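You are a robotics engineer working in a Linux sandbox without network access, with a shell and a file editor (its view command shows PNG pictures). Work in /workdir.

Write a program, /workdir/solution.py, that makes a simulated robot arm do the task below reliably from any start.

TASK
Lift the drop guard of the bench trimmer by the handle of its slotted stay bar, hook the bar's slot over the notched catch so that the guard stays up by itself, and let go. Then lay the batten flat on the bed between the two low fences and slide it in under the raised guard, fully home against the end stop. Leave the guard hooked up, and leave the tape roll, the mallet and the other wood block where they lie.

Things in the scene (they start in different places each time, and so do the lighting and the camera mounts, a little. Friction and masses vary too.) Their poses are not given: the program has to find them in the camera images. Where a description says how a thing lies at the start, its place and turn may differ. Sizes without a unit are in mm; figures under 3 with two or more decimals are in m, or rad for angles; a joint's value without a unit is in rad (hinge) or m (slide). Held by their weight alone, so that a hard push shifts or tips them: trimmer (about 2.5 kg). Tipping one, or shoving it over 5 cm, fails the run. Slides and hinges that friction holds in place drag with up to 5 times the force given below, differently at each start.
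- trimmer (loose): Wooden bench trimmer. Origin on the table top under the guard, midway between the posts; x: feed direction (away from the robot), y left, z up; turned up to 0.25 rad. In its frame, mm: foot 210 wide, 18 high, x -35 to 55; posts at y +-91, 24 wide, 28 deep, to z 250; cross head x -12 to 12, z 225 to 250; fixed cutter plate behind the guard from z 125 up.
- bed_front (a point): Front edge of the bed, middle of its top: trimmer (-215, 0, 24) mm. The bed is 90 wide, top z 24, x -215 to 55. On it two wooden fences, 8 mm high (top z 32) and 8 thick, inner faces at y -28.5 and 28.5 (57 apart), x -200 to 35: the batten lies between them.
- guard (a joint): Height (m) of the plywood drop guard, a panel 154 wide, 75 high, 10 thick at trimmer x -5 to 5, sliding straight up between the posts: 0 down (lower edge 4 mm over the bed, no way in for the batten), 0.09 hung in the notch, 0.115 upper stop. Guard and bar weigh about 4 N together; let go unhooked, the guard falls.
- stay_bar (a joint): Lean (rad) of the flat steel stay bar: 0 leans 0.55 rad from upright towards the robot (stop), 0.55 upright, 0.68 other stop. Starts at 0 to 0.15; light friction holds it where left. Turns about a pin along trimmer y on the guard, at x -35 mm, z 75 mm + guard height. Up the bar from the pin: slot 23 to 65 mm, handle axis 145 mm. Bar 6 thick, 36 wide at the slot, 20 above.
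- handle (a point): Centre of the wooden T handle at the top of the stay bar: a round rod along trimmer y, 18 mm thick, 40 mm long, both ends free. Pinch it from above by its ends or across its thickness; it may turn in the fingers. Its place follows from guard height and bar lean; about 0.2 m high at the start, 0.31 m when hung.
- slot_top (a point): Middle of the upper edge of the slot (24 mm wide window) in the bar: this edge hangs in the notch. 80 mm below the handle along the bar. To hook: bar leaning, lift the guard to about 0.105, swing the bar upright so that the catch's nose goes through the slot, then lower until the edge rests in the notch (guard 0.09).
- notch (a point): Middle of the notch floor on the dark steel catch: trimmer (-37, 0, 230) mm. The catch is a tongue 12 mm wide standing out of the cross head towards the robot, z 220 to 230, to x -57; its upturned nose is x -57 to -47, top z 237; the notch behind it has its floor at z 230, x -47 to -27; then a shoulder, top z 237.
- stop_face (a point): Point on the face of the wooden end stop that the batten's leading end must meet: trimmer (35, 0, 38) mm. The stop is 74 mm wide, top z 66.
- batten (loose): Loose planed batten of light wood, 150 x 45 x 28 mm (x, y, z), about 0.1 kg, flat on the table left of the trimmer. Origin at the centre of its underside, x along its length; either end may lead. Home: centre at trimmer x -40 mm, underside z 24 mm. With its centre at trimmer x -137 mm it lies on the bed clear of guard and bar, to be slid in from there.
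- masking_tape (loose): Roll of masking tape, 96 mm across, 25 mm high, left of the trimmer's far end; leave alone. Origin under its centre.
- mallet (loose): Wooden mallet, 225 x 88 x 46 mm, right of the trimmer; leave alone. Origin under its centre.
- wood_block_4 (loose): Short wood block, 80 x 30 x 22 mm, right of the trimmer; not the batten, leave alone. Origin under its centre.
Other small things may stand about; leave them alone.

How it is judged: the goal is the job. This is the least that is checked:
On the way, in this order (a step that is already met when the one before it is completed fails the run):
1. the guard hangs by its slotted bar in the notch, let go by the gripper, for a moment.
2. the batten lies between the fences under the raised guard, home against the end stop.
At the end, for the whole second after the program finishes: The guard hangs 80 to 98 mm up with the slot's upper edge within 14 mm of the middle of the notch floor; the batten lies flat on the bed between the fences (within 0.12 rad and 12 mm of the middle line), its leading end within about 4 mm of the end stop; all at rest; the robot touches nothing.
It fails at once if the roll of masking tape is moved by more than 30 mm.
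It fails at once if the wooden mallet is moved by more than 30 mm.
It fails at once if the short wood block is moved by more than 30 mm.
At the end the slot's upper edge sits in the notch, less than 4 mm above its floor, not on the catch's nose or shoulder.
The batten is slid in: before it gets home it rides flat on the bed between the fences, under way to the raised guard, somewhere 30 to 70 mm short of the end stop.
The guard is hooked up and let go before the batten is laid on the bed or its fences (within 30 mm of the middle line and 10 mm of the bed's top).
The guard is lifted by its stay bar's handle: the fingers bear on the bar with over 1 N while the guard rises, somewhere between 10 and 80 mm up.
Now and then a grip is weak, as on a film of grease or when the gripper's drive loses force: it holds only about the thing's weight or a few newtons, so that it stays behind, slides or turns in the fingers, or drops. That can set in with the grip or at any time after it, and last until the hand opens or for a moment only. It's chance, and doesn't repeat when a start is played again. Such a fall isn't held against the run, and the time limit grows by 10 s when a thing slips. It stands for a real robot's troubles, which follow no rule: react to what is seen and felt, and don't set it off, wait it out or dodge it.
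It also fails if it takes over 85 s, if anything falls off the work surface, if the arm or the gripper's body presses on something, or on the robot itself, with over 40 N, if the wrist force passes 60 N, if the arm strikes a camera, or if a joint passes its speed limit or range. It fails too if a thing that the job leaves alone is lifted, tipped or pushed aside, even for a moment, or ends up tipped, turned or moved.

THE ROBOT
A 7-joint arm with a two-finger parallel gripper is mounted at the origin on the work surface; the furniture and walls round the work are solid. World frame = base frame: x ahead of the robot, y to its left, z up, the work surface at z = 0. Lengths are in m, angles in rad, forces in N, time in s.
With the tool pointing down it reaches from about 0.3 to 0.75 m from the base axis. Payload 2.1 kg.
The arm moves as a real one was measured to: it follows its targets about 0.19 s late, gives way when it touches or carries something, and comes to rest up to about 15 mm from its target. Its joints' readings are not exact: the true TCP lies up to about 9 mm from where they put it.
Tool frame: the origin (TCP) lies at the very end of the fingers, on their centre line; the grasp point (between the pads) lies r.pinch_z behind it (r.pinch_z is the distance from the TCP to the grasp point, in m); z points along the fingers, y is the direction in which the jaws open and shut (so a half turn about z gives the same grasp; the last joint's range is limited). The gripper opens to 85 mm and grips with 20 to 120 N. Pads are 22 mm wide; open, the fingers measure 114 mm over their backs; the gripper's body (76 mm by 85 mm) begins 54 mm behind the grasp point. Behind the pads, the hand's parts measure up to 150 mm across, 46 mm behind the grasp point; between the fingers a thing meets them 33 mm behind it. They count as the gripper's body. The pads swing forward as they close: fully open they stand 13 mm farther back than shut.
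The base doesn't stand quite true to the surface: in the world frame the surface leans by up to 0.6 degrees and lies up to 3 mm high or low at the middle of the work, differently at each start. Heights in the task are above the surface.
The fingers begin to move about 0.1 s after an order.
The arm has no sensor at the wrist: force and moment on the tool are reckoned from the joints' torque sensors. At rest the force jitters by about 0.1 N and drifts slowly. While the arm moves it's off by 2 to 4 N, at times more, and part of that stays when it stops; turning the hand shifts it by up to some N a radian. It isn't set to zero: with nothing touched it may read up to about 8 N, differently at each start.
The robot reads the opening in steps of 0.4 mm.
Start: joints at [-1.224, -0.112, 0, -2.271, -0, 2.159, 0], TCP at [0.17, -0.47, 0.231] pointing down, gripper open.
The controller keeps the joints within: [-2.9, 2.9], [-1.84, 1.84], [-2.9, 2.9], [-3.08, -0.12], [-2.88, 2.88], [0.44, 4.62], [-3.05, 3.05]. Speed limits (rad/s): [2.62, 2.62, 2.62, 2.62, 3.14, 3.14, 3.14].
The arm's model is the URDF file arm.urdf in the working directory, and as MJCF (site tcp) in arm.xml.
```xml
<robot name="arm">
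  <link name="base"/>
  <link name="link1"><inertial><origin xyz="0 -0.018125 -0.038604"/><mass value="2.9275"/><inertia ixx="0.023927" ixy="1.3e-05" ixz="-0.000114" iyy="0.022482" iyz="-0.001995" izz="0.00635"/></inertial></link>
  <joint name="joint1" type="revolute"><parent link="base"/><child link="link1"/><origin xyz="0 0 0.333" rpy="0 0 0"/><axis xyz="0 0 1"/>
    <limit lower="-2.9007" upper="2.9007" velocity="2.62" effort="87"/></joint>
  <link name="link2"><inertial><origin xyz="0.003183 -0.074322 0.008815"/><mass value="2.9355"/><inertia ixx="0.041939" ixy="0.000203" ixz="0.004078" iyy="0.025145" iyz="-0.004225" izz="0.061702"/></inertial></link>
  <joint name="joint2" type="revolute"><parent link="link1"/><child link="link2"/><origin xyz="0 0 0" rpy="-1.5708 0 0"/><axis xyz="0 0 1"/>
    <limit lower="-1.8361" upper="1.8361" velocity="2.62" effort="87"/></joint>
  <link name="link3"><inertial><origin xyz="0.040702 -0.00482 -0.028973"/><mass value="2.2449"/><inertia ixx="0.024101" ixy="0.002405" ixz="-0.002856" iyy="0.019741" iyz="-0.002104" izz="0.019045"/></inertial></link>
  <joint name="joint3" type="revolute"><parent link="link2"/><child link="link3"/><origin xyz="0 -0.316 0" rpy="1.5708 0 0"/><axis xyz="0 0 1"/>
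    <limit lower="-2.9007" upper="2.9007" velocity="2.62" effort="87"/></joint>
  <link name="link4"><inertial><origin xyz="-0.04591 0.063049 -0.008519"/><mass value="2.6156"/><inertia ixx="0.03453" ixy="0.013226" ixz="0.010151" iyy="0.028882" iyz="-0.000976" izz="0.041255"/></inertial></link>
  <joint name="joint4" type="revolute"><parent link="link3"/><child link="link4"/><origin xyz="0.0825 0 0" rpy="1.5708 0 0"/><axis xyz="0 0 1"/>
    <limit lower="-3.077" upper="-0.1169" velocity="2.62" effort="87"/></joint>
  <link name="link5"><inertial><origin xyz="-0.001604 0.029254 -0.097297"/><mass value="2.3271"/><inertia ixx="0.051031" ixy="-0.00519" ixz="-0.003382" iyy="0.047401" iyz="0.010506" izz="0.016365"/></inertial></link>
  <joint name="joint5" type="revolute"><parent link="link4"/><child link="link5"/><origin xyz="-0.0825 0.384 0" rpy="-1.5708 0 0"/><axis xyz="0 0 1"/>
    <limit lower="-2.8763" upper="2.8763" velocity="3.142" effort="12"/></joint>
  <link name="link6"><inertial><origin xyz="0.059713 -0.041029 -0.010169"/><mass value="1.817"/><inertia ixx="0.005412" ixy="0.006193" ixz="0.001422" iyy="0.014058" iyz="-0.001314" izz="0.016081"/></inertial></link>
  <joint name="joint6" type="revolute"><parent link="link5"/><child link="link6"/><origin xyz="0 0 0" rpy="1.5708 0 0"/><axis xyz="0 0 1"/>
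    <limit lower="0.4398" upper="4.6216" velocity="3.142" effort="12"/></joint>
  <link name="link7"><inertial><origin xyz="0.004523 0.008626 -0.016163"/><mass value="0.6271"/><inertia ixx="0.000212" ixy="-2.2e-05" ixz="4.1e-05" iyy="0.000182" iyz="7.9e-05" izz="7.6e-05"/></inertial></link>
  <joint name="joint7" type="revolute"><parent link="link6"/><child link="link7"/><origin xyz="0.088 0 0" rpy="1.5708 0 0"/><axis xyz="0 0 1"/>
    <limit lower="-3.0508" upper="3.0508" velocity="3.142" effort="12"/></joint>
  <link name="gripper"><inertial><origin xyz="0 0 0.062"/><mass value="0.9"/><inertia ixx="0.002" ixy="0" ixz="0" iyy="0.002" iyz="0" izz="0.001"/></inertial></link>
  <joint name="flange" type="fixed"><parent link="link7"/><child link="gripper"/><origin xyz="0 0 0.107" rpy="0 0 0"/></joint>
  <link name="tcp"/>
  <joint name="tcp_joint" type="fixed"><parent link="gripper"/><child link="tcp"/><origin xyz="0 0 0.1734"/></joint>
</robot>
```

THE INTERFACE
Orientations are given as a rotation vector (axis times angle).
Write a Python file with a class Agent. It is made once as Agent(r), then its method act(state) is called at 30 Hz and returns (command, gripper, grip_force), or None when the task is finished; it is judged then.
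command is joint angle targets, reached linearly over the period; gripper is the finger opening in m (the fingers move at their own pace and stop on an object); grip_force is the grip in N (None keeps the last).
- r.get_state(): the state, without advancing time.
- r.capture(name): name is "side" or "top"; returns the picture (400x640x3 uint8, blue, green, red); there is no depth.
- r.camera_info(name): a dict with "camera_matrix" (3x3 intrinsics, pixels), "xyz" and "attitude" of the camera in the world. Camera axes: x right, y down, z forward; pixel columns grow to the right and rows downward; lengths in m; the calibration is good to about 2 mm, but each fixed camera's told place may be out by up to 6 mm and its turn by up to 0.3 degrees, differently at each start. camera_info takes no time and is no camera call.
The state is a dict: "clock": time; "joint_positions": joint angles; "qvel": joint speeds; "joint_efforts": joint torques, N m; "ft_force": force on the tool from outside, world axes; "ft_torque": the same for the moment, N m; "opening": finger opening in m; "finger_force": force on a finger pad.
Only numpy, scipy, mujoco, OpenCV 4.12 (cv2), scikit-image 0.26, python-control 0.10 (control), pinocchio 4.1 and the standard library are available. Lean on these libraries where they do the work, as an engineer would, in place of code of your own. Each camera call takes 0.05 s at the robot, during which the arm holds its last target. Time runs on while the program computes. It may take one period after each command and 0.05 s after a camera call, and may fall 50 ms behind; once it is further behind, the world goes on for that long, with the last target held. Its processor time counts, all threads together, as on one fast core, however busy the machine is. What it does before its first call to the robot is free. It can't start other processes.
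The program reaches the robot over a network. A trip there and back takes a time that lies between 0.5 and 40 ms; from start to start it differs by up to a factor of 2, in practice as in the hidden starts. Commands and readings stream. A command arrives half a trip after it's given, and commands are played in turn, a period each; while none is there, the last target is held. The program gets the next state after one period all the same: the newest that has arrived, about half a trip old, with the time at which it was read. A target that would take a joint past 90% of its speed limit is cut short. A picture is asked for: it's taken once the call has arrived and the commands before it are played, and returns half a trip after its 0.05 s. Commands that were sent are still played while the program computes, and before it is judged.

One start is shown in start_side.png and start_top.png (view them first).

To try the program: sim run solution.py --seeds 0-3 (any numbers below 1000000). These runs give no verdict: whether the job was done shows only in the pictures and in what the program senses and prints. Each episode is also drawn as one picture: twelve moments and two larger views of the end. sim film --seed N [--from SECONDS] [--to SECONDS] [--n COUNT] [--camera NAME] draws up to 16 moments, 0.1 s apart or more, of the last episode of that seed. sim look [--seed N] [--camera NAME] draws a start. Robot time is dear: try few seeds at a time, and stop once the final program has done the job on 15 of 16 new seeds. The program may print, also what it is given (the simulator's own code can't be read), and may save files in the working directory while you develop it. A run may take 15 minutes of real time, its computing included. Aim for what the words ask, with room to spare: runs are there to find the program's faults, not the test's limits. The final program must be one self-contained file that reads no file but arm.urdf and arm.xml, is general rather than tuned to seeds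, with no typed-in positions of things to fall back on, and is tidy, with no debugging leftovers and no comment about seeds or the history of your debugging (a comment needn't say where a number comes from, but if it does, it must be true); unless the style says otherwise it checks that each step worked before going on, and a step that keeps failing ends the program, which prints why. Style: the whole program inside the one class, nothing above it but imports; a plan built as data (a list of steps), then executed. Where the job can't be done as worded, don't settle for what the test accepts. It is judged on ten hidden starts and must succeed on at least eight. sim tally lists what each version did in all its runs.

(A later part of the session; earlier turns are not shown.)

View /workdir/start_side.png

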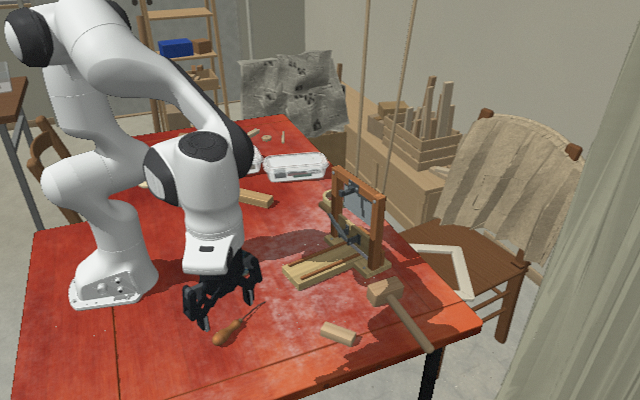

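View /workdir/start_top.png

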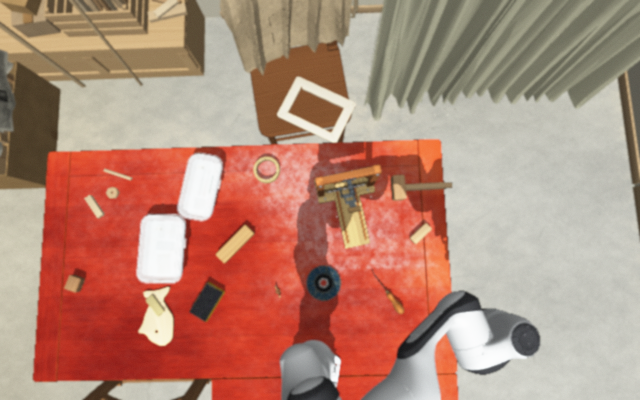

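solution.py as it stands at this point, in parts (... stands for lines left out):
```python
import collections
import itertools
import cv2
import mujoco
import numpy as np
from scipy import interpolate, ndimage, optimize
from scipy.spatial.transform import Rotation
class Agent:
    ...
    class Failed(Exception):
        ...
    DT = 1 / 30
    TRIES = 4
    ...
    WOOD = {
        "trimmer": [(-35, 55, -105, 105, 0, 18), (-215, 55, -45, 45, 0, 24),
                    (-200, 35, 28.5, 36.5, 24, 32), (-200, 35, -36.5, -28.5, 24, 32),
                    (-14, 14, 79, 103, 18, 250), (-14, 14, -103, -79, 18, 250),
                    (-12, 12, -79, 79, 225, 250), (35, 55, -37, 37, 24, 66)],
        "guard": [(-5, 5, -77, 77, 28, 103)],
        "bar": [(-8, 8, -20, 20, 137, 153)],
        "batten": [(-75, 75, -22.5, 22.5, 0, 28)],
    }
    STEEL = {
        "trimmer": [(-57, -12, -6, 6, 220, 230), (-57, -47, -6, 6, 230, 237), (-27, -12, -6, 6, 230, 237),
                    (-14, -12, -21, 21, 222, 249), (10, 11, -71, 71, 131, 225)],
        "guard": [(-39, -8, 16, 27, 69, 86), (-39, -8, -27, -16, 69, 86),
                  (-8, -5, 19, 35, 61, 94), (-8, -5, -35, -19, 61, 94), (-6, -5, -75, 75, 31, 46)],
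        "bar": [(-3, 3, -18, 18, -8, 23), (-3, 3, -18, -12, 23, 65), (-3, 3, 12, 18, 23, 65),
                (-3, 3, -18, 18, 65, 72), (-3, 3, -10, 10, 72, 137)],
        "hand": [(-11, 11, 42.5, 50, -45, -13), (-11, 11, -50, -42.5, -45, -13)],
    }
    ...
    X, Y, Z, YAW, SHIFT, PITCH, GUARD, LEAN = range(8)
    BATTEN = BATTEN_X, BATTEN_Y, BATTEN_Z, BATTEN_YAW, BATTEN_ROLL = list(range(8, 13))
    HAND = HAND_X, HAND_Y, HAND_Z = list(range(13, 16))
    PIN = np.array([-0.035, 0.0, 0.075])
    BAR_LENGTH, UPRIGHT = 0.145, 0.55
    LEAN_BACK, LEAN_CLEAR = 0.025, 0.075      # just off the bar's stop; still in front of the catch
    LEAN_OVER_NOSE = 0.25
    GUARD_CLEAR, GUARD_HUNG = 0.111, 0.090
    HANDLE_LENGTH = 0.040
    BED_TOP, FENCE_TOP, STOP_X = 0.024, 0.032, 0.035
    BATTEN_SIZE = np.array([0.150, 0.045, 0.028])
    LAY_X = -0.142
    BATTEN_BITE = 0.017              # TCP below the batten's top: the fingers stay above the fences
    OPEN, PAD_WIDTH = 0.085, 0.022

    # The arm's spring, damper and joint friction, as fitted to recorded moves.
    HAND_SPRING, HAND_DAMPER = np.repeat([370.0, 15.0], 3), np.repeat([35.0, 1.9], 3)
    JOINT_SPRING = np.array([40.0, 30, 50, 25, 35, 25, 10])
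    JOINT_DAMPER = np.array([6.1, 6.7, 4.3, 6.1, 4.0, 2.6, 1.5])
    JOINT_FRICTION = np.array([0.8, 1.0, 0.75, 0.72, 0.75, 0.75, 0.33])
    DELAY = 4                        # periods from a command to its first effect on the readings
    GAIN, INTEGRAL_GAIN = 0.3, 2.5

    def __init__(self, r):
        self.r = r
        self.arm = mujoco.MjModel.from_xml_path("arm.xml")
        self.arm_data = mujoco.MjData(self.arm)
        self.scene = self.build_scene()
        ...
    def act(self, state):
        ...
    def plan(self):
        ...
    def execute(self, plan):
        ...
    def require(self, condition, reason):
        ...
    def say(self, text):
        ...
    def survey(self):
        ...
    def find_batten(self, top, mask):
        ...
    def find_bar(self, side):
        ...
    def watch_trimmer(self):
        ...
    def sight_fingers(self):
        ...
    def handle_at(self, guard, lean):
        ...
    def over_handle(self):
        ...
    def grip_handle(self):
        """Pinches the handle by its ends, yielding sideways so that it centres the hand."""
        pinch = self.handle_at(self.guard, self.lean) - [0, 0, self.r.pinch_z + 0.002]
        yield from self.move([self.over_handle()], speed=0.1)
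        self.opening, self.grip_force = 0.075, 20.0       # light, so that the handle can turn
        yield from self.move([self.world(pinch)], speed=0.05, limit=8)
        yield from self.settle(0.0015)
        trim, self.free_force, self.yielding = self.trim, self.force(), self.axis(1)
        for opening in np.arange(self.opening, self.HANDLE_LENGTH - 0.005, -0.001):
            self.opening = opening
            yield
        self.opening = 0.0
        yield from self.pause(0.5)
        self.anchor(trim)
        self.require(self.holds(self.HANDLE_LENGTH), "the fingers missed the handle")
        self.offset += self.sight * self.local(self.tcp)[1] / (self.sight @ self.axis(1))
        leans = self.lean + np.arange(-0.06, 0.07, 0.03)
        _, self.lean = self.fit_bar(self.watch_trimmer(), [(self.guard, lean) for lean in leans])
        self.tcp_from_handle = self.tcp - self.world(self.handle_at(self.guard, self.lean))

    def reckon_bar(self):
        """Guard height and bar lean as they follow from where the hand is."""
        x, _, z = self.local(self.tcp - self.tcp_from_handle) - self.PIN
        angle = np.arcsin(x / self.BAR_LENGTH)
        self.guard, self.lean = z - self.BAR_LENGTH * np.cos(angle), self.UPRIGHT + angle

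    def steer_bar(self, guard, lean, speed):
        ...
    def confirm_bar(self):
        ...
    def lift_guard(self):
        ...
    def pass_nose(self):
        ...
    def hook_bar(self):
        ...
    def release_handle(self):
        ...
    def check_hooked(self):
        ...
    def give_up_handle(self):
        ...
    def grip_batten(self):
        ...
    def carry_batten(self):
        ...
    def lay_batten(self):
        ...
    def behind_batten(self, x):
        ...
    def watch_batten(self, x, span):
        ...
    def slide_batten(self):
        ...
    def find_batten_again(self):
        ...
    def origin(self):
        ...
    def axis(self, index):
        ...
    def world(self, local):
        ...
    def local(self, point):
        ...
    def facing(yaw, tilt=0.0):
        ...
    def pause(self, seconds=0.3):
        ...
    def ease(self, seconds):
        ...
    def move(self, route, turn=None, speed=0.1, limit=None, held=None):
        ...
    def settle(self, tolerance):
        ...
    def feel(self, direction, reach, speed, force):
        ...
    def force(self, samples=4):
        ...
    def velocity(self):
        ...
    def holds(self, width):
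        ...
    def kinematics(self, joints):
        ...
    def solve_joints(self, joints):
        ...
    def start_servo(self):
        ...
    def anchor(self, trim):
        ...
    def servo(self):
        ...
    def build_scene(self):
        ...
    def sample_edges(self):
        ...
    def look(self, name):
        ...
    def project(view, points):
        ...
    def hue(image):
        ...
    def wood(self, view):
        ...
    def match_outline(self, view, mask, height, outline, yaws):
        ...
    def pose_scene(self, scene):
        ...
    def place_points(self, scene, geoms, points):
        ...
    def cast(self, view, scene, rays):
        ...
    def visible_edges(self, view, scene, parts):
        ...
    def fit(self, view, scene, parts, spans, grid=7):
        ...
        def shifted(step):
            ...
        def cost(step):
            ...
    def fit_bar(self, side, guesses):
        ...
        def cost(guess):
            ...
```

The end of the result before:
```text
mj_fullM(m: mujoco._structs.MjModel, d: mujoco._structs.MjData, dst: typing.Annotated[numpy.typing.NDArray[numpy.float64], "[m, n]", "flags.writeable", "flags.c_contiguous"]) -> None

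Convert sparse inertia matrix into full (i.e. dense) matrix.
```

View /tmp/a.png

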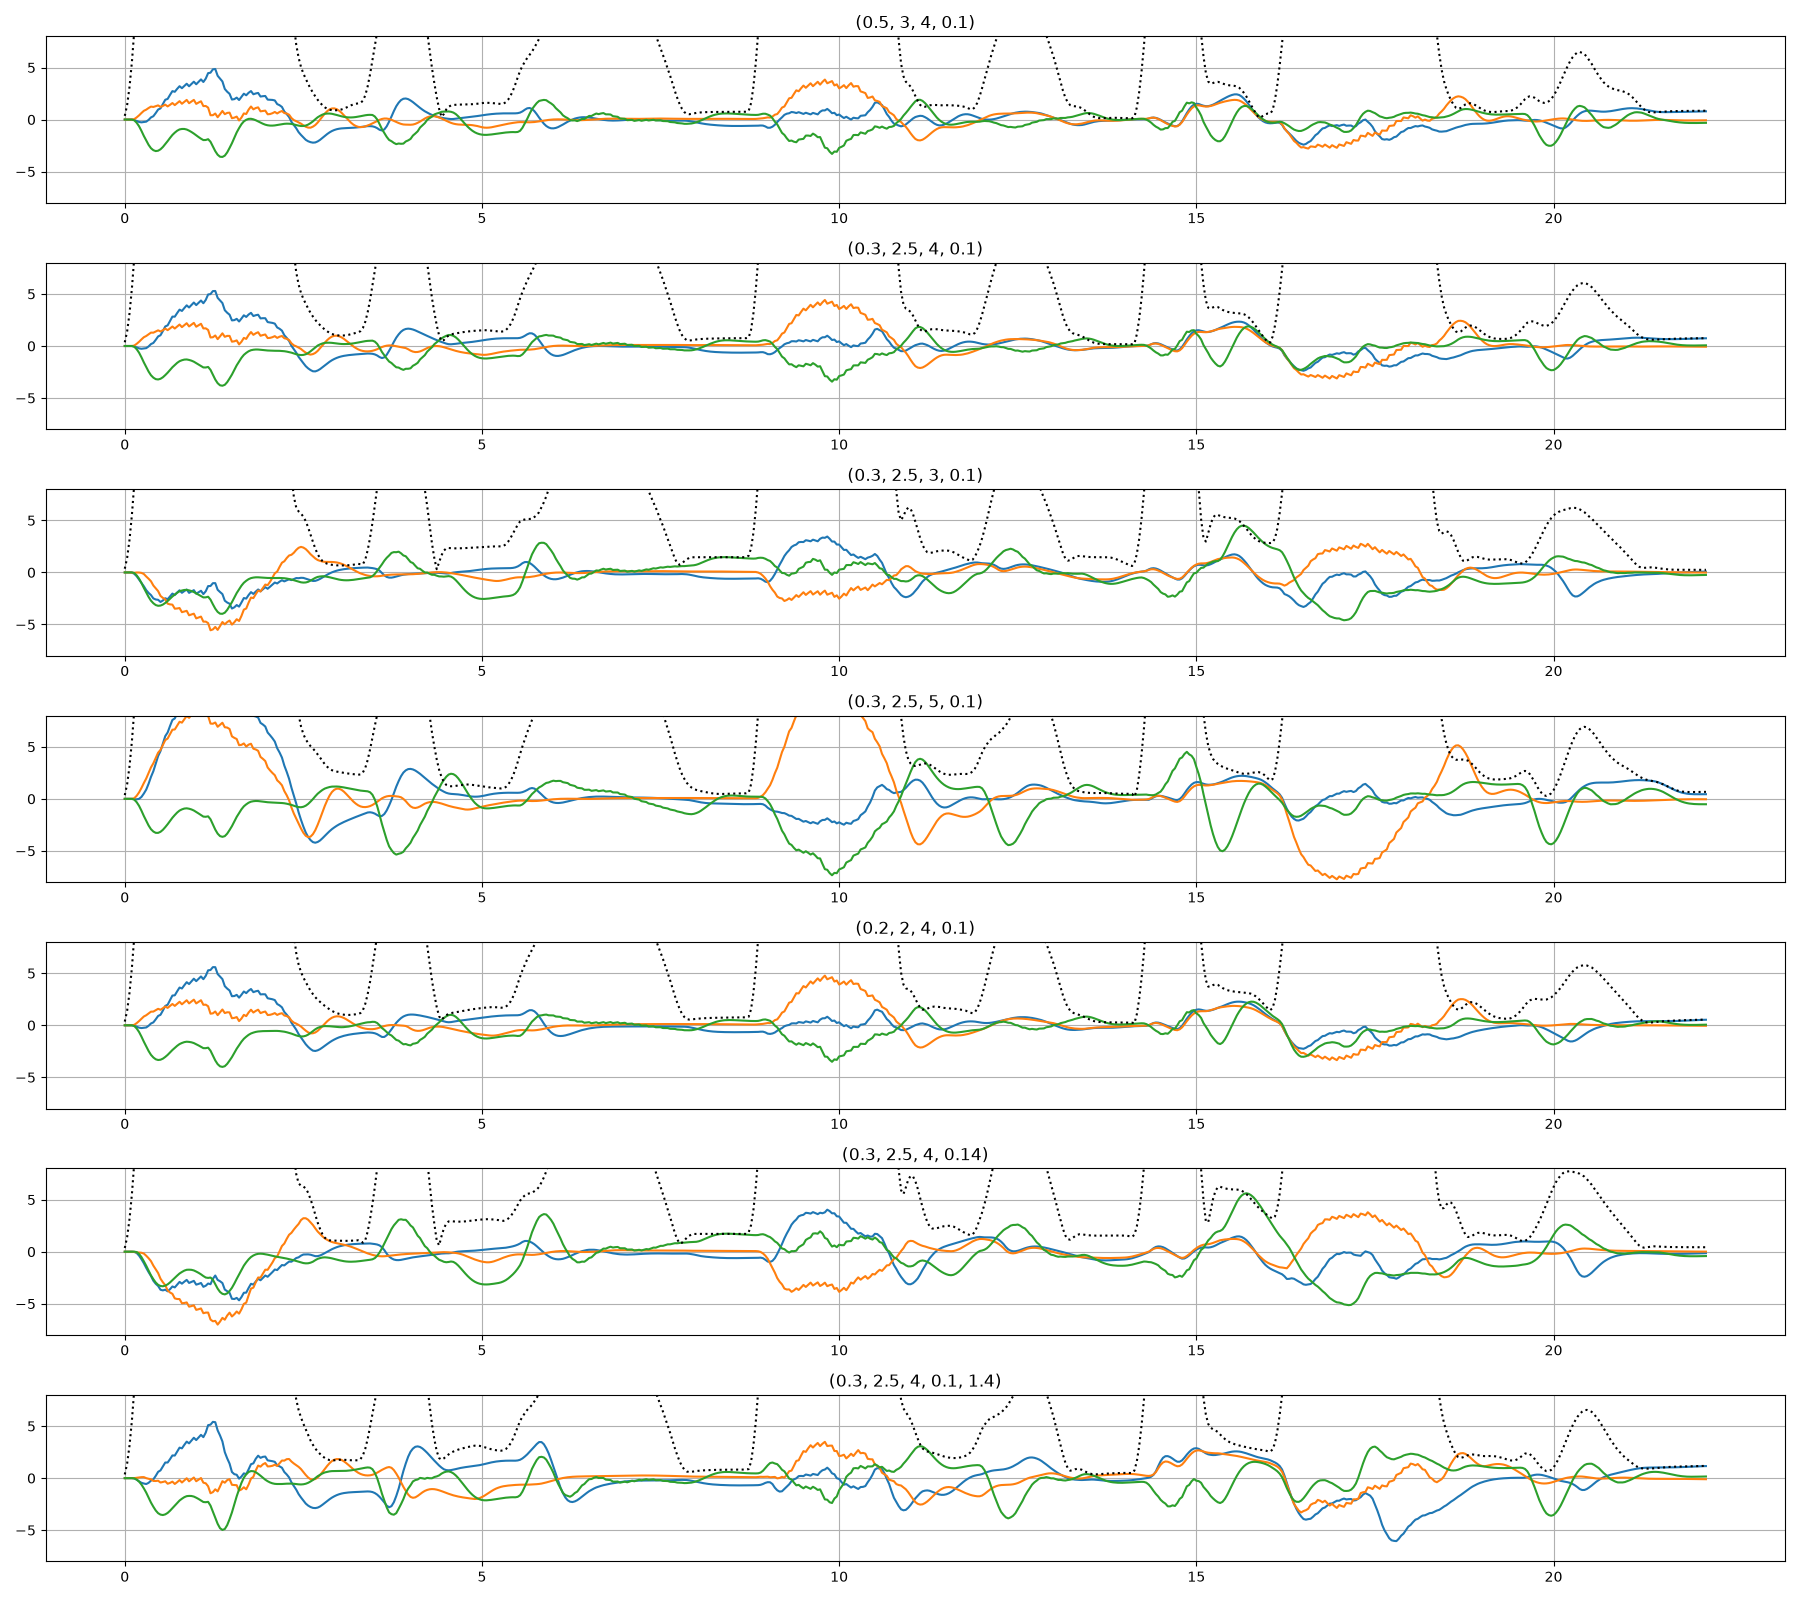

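```bash
cd /workdir; sed -i 's/GAIN, INTEGRAL_GAIN = 0.3, 2.5/GAIN, INTEGRAL_GAIN = 0.25, 2.5/' solution.py
cat > dev/fault.txt <<'E'

Logged = Agent
class Agent(Logged):
    done=set(); until=-1
    def once(s,k,c):
        if c and k in FAULTS and k not in s.done:
            s.done.add(k); print('   >>> inject',k,s.state['clock']); return True
    def act(s,st):
        o=super().act(st)
        if o is None or not hasattr(s,'tcp_from_handle'): return o
        p=s.local(s.tcp); h=s.yielding is not None and s.holds(.04); b=s.yielding is None and s.holds(.045) and p[2]>.05 and s.opening==0 and s.grip_force>40
        if s.once('lift',h and s.guard>.06) or s.once('nose',h and s.lean>.27 and s.guard>.1): s.until=st['clock']+.3
        if s.once('short',h and s.guard>.03): s.tcp_from_handle=s.tcp_from_handle-[0,0,.010]
        for k,y in (('mid',.16),('edge',.05),('bed',.004)):
            if s.once(k,b and p[1]<y): s.until=st['clock']+.3
        if s.once('left',b and p[1]>.1): s.offset=s.offset+s.axis(1)*.011
        if s.once('right',b and p[1]>.1): s.offset=s.offset-s.axis(1)*.009
        return (o[0],.052,o[2]) if st['clock']<s.until else o
E
cat > dev/fault.sh <<'E'
#!/bin/bash
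cd /workdir; (cat solution.py dev/wrap.txt dev/fault.txt; echo "FAULTS='$2'.split(',')") > dev/fault_$1.py; sim run dev/fault_$1.py --seeds $1 | grep -v "fit side" | cut -c1-190
E
chmod +x dev/fault.sh; mv dev/data/r_* dev/old/; dev/fault.sh 8 lift,mid; dev/fault.sh 9 short,right; dev/fault.sh 10 nose,edge
```

```text
seed 8: ran (61.05 s, 1.58 s of it while the program computed)
  peaks (forces smoothed over 0.04 s; joint_speed as a share of its limit): {'wrist_N': 15.12, 'joint_speed': 0.35}
  printed:
          bar 0.0 0.146 (reckoned 0.0 0.000) shift 0.0 (0.18s)
          fit top ['batten'] [-148.6  227.3  377.1] -> [-149.8  227.7  445.6] q 0.94 (0.06s)
          bar 0.5 0.139 (reckoned 0.0 0.146) shift 0.2 (0.06s)
       >>> inject lift 10.3917
    [ 10.6 s] !!! lift guard: the handle slipped out of the fingers   | tcp [-103.3   -0.3  238.9] org [646.6  -1.5  -1.7] g 70.6 lean 0.058 op 46.8
          bar 0.0 0.022 (reckoned 70.6 0.058) shift -0.1 (0.22s)
          bar 0.0 0.022 (reckoned 0.0 0.022) shift 0.1 (0.04s)
          bar 112.5 0.062 (reckoned 112.0 0.066) shift 0.1 (0.25s)
          bar 110.5 0.236 (reckoned 110.9 0.243) shift 0.1 (0.20s)
          feel True [-33.6  -1.1 290.9]
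          bar 90.0 0.551 (reckoned 111.0 0.550) shift 0.1 (0.22s)
          feel True [-149.4  227.5   31.9]
       >>> inject mid 34.725
    [ 34.9 s] !!! carry batten: the batten slipped out of the fingers   | tcp [-168.7  112.7   92.3] org [646.6  -1.3  -1.8] g 90.0 lean 0.551 op 50.7
          fit top ['batten'] [-177.1   85.9  -12.9] -> [-175.8   86.6   12.5] q 0.89 (0.06s)
          feel True [-175.4   86.2   31.7]
          feel True [-142.7    0.3   43.6]
          feel True [-123.8    0.2   37. ]
          bar 91.0 0.559 (reckoned 90.0 0.551) shift 1.4 (0.29s)
    [ 59.4 s] job done   | tcp [-184.    -0.2   76.8] org [647.8  -1.1  -1.8] g 91.0 lean 0.559 op 0.0
seed 8 drawn, picture: /workdir/pics/film_32_8.png
1 run
seed 9: ran (82.92 s, 2.46 s of it while the program computed)
  peaks (forces smoothed over 0.04 s; joint_speed as a share of its limit): {'wrist_N': 9.99, 'joint_speed': 0.41}
  printed:
          bar -0.5 0.056 (reckoned 0.0 0.000) shift 0.0 (0.28s)
          fit top ['batten'] [-106.5  329.  2847.8] -> [-106.3  331.2 2914.2] q 0.88 (0.06s)
          bar -0.5 0.052 (reckoned 0.0 0.056) shift 0.0 (0.06s)
       >>> inject short 9.1417
          bar 102.0 0.073 (reckoned 111.7 0.069) shift -0.2 (0.23s)
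    [ 11.0 s] !!! lift guard: the handle slid in the fingers: guard 102 mm up, bar at 0.07 rad   | tcp [-98.2  -0.2 281.9] org [678.5 -40.5   0.2] g 111.7 lean 0.069 op 39.7
          feel True [-98.   -0.2 180.1]
          bar 0.0 0.068 (reckoned 111.7 0.069) shift 0.2 (0.16s)
          bar -0.5 0.075 (reckoned 0.0 0.068) shift 0.0 (0.07s)
          bar 111.5 0.069 (reckoned 111.6 0.073) shift 0.1 (0.25s)
          bar 111.5 0.225 (reckoned 111.5 0.236) shift 0.1 (0.22s)
          feel True [-33.5  -0.6 290.1]
          bar 90.0 0.555 (reckoned 111.0 0.550) shift 0.3 (0.24s)
          feel True [-106.5  330.9   28.6]
       >>> inject right 39.5083
          feel True [-141.9    0.2   44.2]
    [ 46.0 s] !!! lay batten: the batten lies on a fence   | tcp [-242.6   -8.2   61.9] org [678.9 -42.7   0.3] g 90.0 lean 0.555 op 53.1
          fit top ['batten'] [-146.8   -8.7 2977.8] -> [-144.5   -8.6 3117.4] q 0.60 (0.06s)
          feel True [-143.7   -9.1   59.6]
    [ 57.9 s] !!! carry batten: the batten slipped out of the fingers   | tcp [-143.    -9.6   76.9] org [678.9 -42.7   0.3] g 90.0 lean 0.555 op 37.7
          fit top ['batten'] [-143.4  -13.2  -12.2] -> [-144.3   -8.9  -17.1] q 0.61 (0.05s)
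          feel True [-143.5   -9.4   59.6]
          feel True [-142.2   -0.    34.2]
          feel True [-122.7    0.2   37. ]
          bar 90.0 0.559 (reckoned 90.0 0.555) shift 0.0 (0.25s)
    [ 81.2 s] job done   | tcp [-183.2   -0.4   76.8] org [678.9 -42.7   0.3] g 90.0 lean 0.559 op 0.0
seed 9 drawn, picture: /workdir/pics/film_33_9.png
1 run
seed 10: ran (64.35 s, 1.92 s of it while the program computed)
  peaks (forces smoothed over 0.04 s; joint_speed as a share of its limit): {'wrist_N': 7.61, 'joint_speed': 0.4}
  printed:
          bar -1.0 0.041 (reckoned 0.0 0.000) shift 0.0 (0.25s)
          fit top ['batten'] [-305.   272.8 2650.6] -> [-305.5  274.1 2716.7] q 0.88 (0.05s)
          bar -1.0 0.045 (reckoned 0.0 0.041) shift 0.0 (0.07s)
          bar 111.0 0.061 (reckoned 112.5 0.061) shift 0.0 (0.26s)
          bar 109.0 0.240 (reckoned 111.1 0.240) shift 0.1 (0.15s)
       >>> inject nose 13.7083
    [ 13.9 s] !!! hook bar: the handle slipped out of the fingers   | tcp [-73.8  -1.  301.1] org [659.8 -86.    2.5] g 111.1 lean 0.313 op 46.8
          bar 99.5 0.249 (reckoned 111.1 0.313) shift 0.1 (0.23s)
          bar 99.5 0.249 (reckoned 99.5 0.249) shift 0.1 (0.22s)
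    [ 15.9 s] !!! check hook: not in the notch: guard 100 mm up, bar at 0.25 rad   | tcp [-76.2  -1.3 347.3] org [659.8 -86.    2.5] g 99.5 lean 0.249 op 84.9
          bar 99.5 0.256 (reckoned 99.5 0.249) shift 0.1 (0.07s)
          bar 110.5 0.253 (reckoned 111.3 0.256) shift 0.1 (0.25s)
          feel True [-34.7  -0.2 288.9]
          bar 89.0 0.544 (reckoned 111.0 0.550) shift 0.2 (0.26s)
          feel True [-303.8  275.3   30.3]
       >>> inject edge 38.6083
    [ 38.8 s] !!! carry batten: the batten slipped out of the fingers   | tcp [-164.2   22.4   81.8] org [659.4 -87.2   3.3] g 89.0 lean 0.544 op 50.7
          fit top ['batten'] [-166.2    1.3 3040.6] -> [-163.8   -1.8 3072.3] q 0.45 (0.06s)
          feel True [-162.6   -2.    52.6]
          feel True [-142.    -0.1   35.4]
          feel True [-123.3   -0.1   37.1]
          bar 89.0 0.544 (reckoned 89.0 0.544) shift 0.2 (0.24s)
    [ 62.7 s] job done   | tcp [-183.6    0.3   76.9] org [659.4 -87.2   3.3] g 89.0 lean 0.544 op 0.0
seed 10 drawn, picture: /workdir/pics/film_34_10.png
1 run
```

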